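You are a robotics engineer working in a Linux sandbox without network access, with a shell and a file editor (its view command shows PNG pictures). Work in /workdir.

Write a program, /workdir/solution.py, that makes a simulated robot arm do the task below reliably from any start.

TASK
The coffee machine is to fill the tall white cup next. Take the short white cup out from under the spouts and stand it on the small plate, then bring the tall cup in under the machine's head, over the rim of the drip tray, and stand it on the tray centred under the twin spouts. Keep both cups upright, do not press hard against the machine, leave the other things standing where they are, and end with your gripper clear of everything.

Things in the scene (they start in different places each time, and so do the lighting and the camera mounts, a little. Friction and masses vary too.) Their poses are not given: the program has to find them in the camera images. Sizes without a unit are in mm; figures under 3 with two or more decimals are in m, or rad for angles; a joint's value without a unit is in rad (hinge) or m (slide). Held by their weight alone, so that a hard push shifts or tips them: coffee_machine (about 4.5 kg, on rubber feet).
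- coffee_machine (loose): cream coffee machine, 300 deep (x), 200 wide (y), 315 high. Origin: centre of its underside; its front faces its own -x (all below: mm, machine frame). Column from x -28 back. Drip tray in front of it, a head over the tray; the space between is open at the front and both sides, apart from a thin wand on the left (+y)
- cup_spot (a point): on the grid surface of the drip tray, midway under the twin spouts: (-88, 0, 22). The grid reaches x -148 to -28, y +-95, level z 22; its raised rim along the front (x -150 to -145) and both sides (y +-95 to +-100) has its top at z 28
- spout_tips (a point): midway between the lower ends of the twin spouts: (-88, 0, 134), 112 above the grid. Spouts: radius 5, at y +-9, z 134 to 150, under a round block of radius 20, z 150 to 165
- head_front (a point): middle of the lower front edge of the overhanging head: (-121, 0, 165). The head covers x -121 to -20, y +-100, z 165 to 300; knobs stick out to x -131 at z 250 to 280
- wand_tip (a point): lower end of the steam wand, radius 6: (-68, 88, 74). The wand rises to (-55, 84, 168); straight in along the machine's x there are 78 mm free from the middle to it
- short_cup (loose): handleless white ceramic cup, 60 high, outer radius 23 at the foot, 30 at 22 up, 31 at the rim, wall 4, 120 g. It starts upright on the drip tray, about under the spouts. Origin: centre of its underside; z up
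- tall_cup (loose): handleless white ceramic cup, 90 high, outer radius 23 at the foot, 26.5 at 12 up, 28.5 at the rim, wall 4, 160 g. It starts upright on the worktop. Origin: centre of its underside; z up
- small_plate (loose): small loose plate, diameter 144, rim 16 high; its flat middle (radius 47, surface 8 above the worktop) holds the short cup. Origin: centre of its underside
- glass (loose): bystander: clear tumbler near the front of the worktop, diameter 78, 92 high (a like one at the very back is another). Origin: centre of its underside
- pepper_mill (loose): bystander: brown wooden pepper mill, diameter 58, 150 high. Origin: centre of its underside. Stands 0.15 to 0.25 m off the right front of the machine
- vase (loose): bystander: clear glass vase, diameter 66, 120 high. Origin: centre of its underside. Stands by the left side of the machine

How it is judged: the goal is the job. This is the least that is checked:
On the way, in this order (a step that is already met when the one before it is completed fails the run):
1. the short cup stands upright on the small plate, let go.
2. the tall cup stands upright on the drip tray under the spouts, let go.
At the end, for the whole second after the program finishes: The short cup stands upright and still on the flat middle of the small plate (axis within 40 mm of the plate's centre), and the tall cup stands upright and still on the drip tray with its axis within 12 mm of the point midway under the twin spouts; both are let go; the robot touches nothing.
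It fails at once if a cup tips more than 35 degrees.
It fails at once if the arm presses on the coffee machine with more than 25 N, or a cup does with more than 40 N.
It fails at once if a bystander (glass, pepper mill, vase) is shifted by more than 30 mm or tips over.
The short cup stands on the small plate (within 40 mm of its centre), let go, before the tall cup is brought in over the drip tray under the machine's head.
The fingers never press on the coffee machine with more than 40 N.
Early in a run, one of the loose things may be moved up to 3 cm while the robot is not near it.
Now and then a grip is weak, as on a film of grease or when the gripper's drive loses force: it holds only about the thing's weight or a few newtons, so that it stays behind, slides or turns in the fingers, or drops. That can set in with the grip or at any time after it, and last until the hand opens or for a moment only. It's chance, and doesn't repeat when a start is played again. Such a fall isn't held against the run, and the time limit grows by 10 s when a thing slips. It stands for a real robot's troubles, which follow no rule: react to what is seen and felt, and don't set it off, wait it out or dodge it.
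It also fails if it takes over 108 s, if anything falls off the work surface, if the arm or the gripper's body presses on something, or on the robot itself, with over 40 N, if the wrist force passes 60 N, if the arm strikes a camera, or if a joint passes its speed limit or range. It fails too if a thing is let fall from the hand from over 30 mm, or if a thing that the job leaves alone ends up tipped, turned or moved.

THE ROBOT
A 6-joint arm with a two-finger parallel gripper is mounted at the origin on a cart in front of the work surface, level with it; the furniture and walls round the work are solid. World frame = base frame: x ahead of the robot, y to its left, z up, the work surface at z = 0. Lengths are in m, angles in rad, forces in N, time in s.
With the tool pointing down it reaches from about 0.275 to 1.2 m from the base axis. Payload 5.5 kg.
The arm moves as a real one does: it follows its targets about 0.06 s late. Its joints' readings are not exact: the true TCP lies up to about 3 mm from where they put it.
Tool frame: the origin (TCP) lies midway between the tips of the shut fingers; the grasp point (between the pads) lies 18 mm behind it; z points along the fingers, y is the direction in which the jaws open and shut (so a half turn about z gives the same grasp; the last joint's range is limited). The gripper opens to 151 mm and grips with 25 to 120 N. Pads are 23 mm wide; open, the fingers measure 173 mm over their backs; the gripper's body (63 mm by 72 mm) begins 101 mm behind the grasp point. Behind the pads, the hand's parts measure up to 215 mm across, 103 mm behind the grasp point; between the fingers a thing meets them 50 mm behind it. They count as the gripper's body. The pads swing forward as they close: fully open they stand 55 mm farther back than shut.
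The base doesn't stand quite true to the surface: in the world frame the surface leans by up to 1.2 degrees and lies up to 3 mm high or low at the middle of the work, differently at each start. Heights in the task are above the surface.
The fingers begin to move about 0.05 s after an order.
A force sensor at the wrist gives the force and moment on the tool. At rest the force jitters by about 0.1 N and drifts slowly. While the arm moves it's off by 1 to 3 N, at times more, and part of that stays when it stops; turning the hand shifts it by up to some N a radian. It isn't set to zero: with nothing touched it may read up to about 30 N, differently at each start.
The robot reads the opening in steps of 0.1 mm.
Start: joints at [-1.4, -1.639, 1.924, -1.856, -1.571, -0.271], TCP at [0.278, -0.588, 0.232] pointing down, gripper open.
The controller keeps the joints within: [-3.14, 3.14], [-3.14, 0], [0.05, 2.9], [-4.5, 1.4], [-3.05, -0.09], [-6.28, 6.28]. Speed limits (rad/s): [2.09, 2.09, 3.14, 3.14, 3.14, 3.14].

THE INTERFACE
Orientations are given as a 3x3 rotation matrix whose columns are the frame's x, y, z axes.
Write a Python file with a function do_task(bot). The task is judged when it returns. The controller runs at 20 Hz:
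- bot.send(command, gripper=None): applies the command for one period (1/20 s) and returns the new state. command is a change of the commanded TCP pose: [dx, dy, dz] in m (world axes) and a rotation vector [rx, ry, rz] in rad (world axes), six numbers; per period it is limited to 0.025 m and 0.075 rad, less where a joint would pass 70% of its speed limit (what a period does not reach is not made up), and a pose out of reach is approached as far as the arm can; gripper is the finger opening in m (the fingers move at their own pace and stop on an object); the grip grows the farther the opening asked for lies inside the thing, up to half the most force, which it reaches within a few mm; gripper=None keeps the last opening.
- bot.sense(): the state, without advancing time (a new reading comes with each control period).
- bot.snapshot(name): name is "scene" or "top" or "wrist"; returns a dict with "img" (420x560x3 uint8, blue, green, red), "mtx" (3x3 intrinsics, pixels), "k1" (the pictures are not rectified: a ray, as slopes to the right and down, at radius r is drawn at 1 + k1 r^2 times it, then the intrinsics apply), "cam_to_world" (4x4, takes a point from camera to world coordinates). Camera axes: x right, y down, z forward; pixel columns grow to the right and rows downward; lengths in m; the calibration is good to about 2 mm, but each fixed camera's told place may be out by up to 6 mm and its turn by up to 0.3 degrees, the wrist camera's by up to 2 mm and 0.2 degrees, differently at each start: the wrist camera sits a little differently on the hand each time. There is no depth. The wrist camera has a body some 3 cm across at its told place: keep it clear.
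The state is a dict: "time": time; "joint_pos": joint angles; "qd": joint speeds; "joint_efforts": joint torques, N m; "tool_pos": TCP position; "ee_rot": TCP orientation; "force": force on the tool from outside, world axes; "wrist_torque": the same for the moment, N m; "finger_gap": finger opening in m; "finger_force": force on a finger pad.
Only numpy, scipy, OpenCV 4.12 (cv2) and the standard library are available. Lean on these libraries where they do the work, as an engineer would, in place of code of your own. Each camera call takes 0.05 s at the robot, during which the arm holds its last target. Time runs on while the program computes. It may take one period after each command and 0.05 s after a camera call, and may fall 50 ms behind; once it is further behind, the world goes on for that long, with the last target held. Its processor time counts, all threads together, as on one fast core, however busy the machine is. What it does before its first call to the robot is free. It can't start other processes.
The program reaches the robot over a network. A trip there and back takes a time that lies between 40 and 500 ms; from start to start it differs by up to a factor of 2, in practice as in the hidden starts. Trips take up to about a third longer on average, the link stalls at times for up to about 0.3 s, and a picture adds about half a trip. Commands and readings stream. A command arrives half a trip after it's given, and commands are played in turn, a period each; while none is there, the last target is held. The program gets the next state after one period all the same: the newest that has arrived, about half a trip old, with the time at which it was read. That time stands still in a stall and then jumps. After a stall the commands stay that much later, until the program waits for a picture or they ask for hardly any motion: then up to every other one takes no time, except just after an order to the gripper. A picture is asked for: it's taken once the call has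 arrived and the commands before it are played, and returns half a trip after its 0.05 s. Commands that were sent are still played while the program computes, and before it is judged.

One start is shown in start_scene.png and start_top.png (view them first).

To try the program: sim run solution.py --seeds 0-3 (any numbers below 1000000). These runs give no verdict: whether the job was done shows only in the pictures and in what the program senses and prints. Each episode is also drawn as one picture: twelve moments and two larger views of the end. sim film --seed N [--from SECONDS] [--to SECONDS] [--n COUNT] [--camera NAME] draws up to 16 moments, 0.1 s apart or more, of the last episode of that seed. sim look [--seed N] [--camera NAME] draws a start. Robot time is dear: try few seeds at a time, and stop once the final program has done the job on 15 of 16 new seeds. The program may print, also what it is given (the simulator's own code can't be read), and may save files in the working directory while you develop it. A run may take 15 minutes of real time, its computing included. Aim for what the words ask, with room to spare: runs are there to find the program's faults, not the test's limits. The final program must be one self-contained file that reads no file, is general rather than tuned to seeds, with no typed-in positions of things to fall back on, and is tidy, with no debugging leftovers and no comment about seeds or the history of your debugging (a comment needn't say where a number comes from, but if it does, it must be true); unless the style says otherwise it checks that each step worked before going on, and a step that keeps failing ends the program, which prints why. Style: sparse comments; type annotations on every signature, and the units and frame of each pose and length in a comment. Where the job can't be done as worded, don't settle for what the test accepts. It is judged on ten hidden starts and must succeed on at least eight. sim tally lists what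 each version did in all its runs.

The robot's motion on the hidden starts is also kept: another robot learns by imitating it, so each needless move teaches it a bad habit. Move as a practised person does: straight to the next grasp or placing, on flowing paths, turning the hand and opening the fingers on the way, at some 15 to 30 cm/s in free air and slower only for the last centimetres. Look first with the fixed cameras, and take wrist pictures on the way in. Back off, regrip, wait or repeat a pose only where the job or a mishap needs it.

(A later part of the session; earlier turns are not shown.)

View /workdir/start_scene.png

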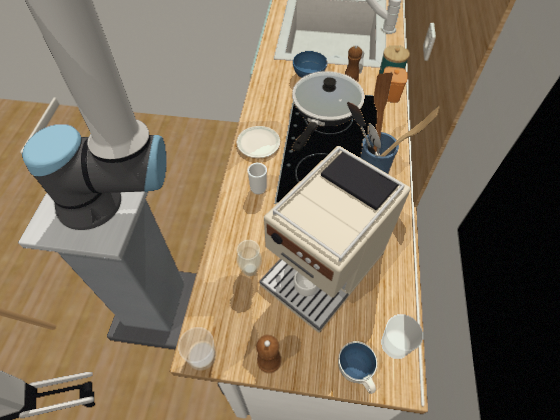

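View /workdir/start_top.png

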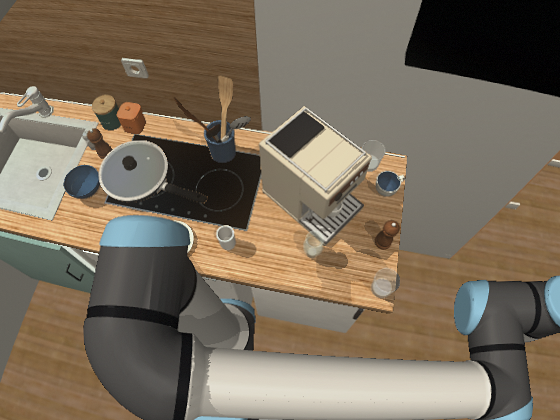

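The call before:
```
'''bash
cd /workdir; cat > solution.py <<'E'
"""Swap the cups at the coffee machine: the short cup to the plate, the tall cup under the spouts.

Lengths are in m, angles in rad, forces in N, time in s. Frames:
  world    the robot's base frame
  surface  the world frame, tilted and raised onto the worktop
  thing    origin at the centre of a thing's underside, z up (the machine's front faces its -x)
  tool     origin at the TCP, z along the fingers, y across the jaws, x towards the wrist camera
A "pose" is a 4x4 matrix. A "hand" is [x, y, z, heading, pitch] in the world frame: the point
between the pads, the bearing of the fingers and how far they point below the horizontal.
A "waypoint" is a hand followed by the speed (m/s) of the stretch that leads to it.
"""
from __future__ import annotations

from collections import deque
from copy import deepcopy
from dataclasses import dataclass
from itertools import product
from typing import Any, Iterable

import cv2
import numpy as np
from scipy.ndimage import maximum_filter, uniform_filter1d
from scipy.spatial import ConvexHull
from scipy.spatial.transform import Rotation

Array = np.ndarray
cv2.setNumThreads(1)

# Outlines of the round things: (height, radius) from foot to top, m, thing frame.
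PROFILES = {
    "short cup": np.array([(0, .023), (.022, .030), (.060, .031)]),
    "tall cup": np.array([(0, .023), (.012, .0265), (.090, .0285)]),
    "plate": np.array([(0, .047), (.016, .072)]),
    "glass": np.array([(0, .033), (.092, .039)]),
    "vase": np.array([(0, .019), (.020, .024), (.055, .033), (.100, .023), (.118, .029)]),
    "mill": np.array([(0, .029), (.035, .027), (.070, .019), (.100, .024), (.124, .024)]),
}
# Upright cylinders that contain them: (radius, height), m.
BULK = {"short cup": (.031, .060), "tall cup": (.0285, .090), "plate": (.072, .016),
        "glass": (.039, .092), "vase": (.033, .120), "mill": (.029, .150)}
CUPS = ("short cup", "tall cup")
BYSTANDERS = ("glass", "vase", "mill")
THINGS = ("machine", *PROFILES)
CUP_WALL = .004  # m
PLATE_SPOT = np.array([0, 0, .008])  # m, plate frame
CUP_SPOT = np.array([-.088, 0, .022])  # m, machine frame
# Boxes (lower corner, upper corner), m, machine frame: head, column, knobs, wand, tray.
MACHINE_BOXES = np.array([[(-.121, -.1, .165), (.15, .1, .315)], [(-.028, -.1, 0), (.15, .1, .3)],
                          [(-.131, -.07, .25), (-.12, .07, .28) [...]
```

```text
data/r26294617.pkl 0.98 [0.6, 0.5] [-1.6 -1.2 -2.2]
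   final wrist [-0.   0.4 -0.1] later scene [ 0.2  0.5 -0. ] [0.54]
   displaced (array([-0.1, -0.1,  0.1]), 0.07) (array([ 0. , -0.1,  0.1]), 0.31) (array([-0.5,  0.2,  0.3]), 0.14)
   held | 0.49 [ 0.8  2.2 -5.1] 0.2 | 0.49 [ 0.7  2.2 -5. ] 0.1 | 0.47 [ 1.2  3.1 -5.6] 0.6
   held | 0.57 [-0.2  0.1 -2.1] 0.4 | 0.57 [ 0.   0.2 -2.2] 0.4 | 0.56 [-1.9 -1.1 -1.1] 1.1
data/r26294643.pkl 0.93 [0.57, 0.41] [-3.6  0.1 -0.9]
   final wrist [-0.2 -0.  -0.3] later scene [0.  0.2 0. ] [0.53]
   displaced (array([-0.2, -0.1,  0.2]), 0.07) (array([-0.6,  0.2,  0.2]), 0.12) (array([-0. , -0.2,  0.2]), 0.27)
   held | 0.62 [-0.3  2.5 -2.7] 0.5 | 0.62 [-0.2  2.4 -2.7] 0.4 | 0.57 [-3.9 -4.8  2.4] 3.0
   held | 0.66 [ 0.   2.2 -1.8] 0.6 | 0.66 [-0.   2.2 -1.8] 0.6 | 0.46 [-10.6  -7.2   1.4] 8.0
data/r26494243.pkl 0.88 [0.53, 0.52] [2.7 2.4 0.1]
   final wrist [ 0.9  1.1 -0.3] later scene [-0.4  0.2  0.1] [0.55]
   displaced (array([ 0.1, -0.1,  0.2]), 0.07) (array([ 0.1, -0.1,  0.2]), 0.3) (array([ 0. , -0. ,  0.1]), 0.08)
   held | 0.58 [-0.2  1.8 -4.1] 0.4 | 0.58 [-0.2  1.8 -4.1] 0.4 | 0.57 [-0.2  1.3 -3.8] 0.4
   held | 0.67 [0.7 1.8 1.7] 2.2 | 0.67 [0.8 1.8 1.7] 2.2 | 0.50 [-8.5 -6.   4.7] 9.4
data/r26494273.pkl 0.89 [0.59, 0.34] [-0.5  3.4 -1.1]
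   final wrist [-0.2  0.1 -0.4] later scene [0.2 0.  0.1] [0.53]
   displaced (array([-0.1, -0.2,  0.1]), 0.07) (array([ 0. , -0.3,  0.2]), 0.18) (array([-0.3, -0.1,  0.2]), 0.08)
   held | 0.59 [ 1.9  1.3 -3.3] 0.5 | 0.59 [ 1.9  1.3 -3.3] 0.5 | 0.51 [-3.2 -6.6  3.1] 3.2
   held | 0.66 [ 1.2 -0.1 -0.5] 1.0 | 0.67 [ 1.2 -0.  -0.5] 0.9 | 0.48 [-8.2 -8.9  1.7] 8.7
data/r26494370.pkl 0.89 [0.56, 0.61] [ 0.6  5.4 -0.6]
   final wrist [-0.1 -0.  -0.3] later scene [-0.1 -0.1  0.1] [0.55]
   displaced (array([-0.1, -0.2,  0.2]), 0.08) (array([-0.3, -0.1,  0.2]), 0.26) (array([-0.3, -0.1,  0.2]), 0.08)
   held | 0.64 [ 1.1  0.2 -3.3] 0.8 | 0.64 [ 1.1  0.3 -3.4] 0.8 | 0.52 [ 0.9  0.7 -5.2] 4.2
   held | 0.67 [ 0.4  0.6 -0.6] 0.7 | 0.67 [ 0.3  0.6 -0.6] 0.8 | 0.52 [-2.6 -2.6 -1.1] 4.5
data/r26540336.pkl 0.89 [0.59, 0.44] [-0.3  1.5  0.2]
   final wrist [ 0.  -0.  -0.3] later scene [0.2 0.4 0.1] [0.51]
   displaced (array([-0.1, -0.1,  0.2]), 0.07) (array([-0.5,  0.2,  0.2]), 0.07) (array([-0.1, -0.1,  0.2]), 0.17)
   held | 0.62 [ 0.3  1.4 -2.4] 0.4 | 0.62 [ 0.3  1.4 -2.5] 0.4 | 0.55 [-1.7 -2.7  0.2] 1.7
   held | 0.67 [ 0.2  0.3 -0. ] 0.5 | 0.67 [ 0.2  0.4 -0.1] 0.5 | 0.66 [-0.2 -0.3  0.3] 0.7
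data/r26541126.pkl 0.88 [0.54, 0.53] [-4.4  3.4 -1.2]
   final wrist [-0.1 -0.3 -0.2] later scene [ 0.2 -0.   0.1] [0.54]
   displaced (array([-0.1, -0.1,  0.2]), 0.07) (array([ 0. , -0.2,  0.2]), 0.07) (array([ 0.1, -0.3,  0.2]), 0.07)
   held | 0.64 [ 1.2  1.3 -3.3] 0.4 | 0.64 [ 1.1  1.2 -3.2] 0.4 | 0.59 [-0.8 -1.5 -1.2] 1.5
   held | 0.68 [-0.   0.6 -0.4] 0.2 | 0.68 [-0.1  0.7 -0.4] 0.2 | 0.46 [-10.2 -11.6   2.9] 9.8
data/r26546054.pkl 0.86 [0.59, 0.57] [-1.7 -1.4 -1.8]
   final wrist [-0.2 -0.2 -0. ] later scene [0.2 0.4 0. ] [0.57]
   displaced (array([-0.1, -0.1,  0.2]), 0.07) (array([-0.3,  0.1,  0.2]), 0.12) (array([-0.2,  0. ,  0.2]), 0.07)
   held | 0.56 [ 1.5  1.2 -4.1] 0.5 | 0.56 [ 1.5  1.4 -4.2] 0.6 | 0.49 [ 3.3 -0.8 -4.9] 4.1
   held | 0.66 [ 0.4  0.6 -1. ] 0.9 | 0.66 [ 0.4  0.7 -0.9] 1.0 | 0.47 [-10.8 -14.7   9.1] 8.5
data/r26569306.pkl 0.89 [0.55, 0.57] [-3.4  1.2 -1.5]
   displaced (array([-0.2, -0.1,  0.2]), 0.07) (array([-0.1, -0.2,  0.2]), 0.18) (array([-0.1, -0.2,  0.2]), 0.28)
   held | 0.61 [-0.3  2.3 -2.8] 0.6 | 0.61 [-0.3  2.3 -2.8] 0.6 | 0.59 [-0.4  1.5 -2.4] 0.4
   held | 0.65 [ 3.1  3.5 -7.1] 0.8 | 0.65 [ 3.2  3.5 -7.1] 0.8 | 0.63 [ 2.7  2.9 -6.7] 1.0
```

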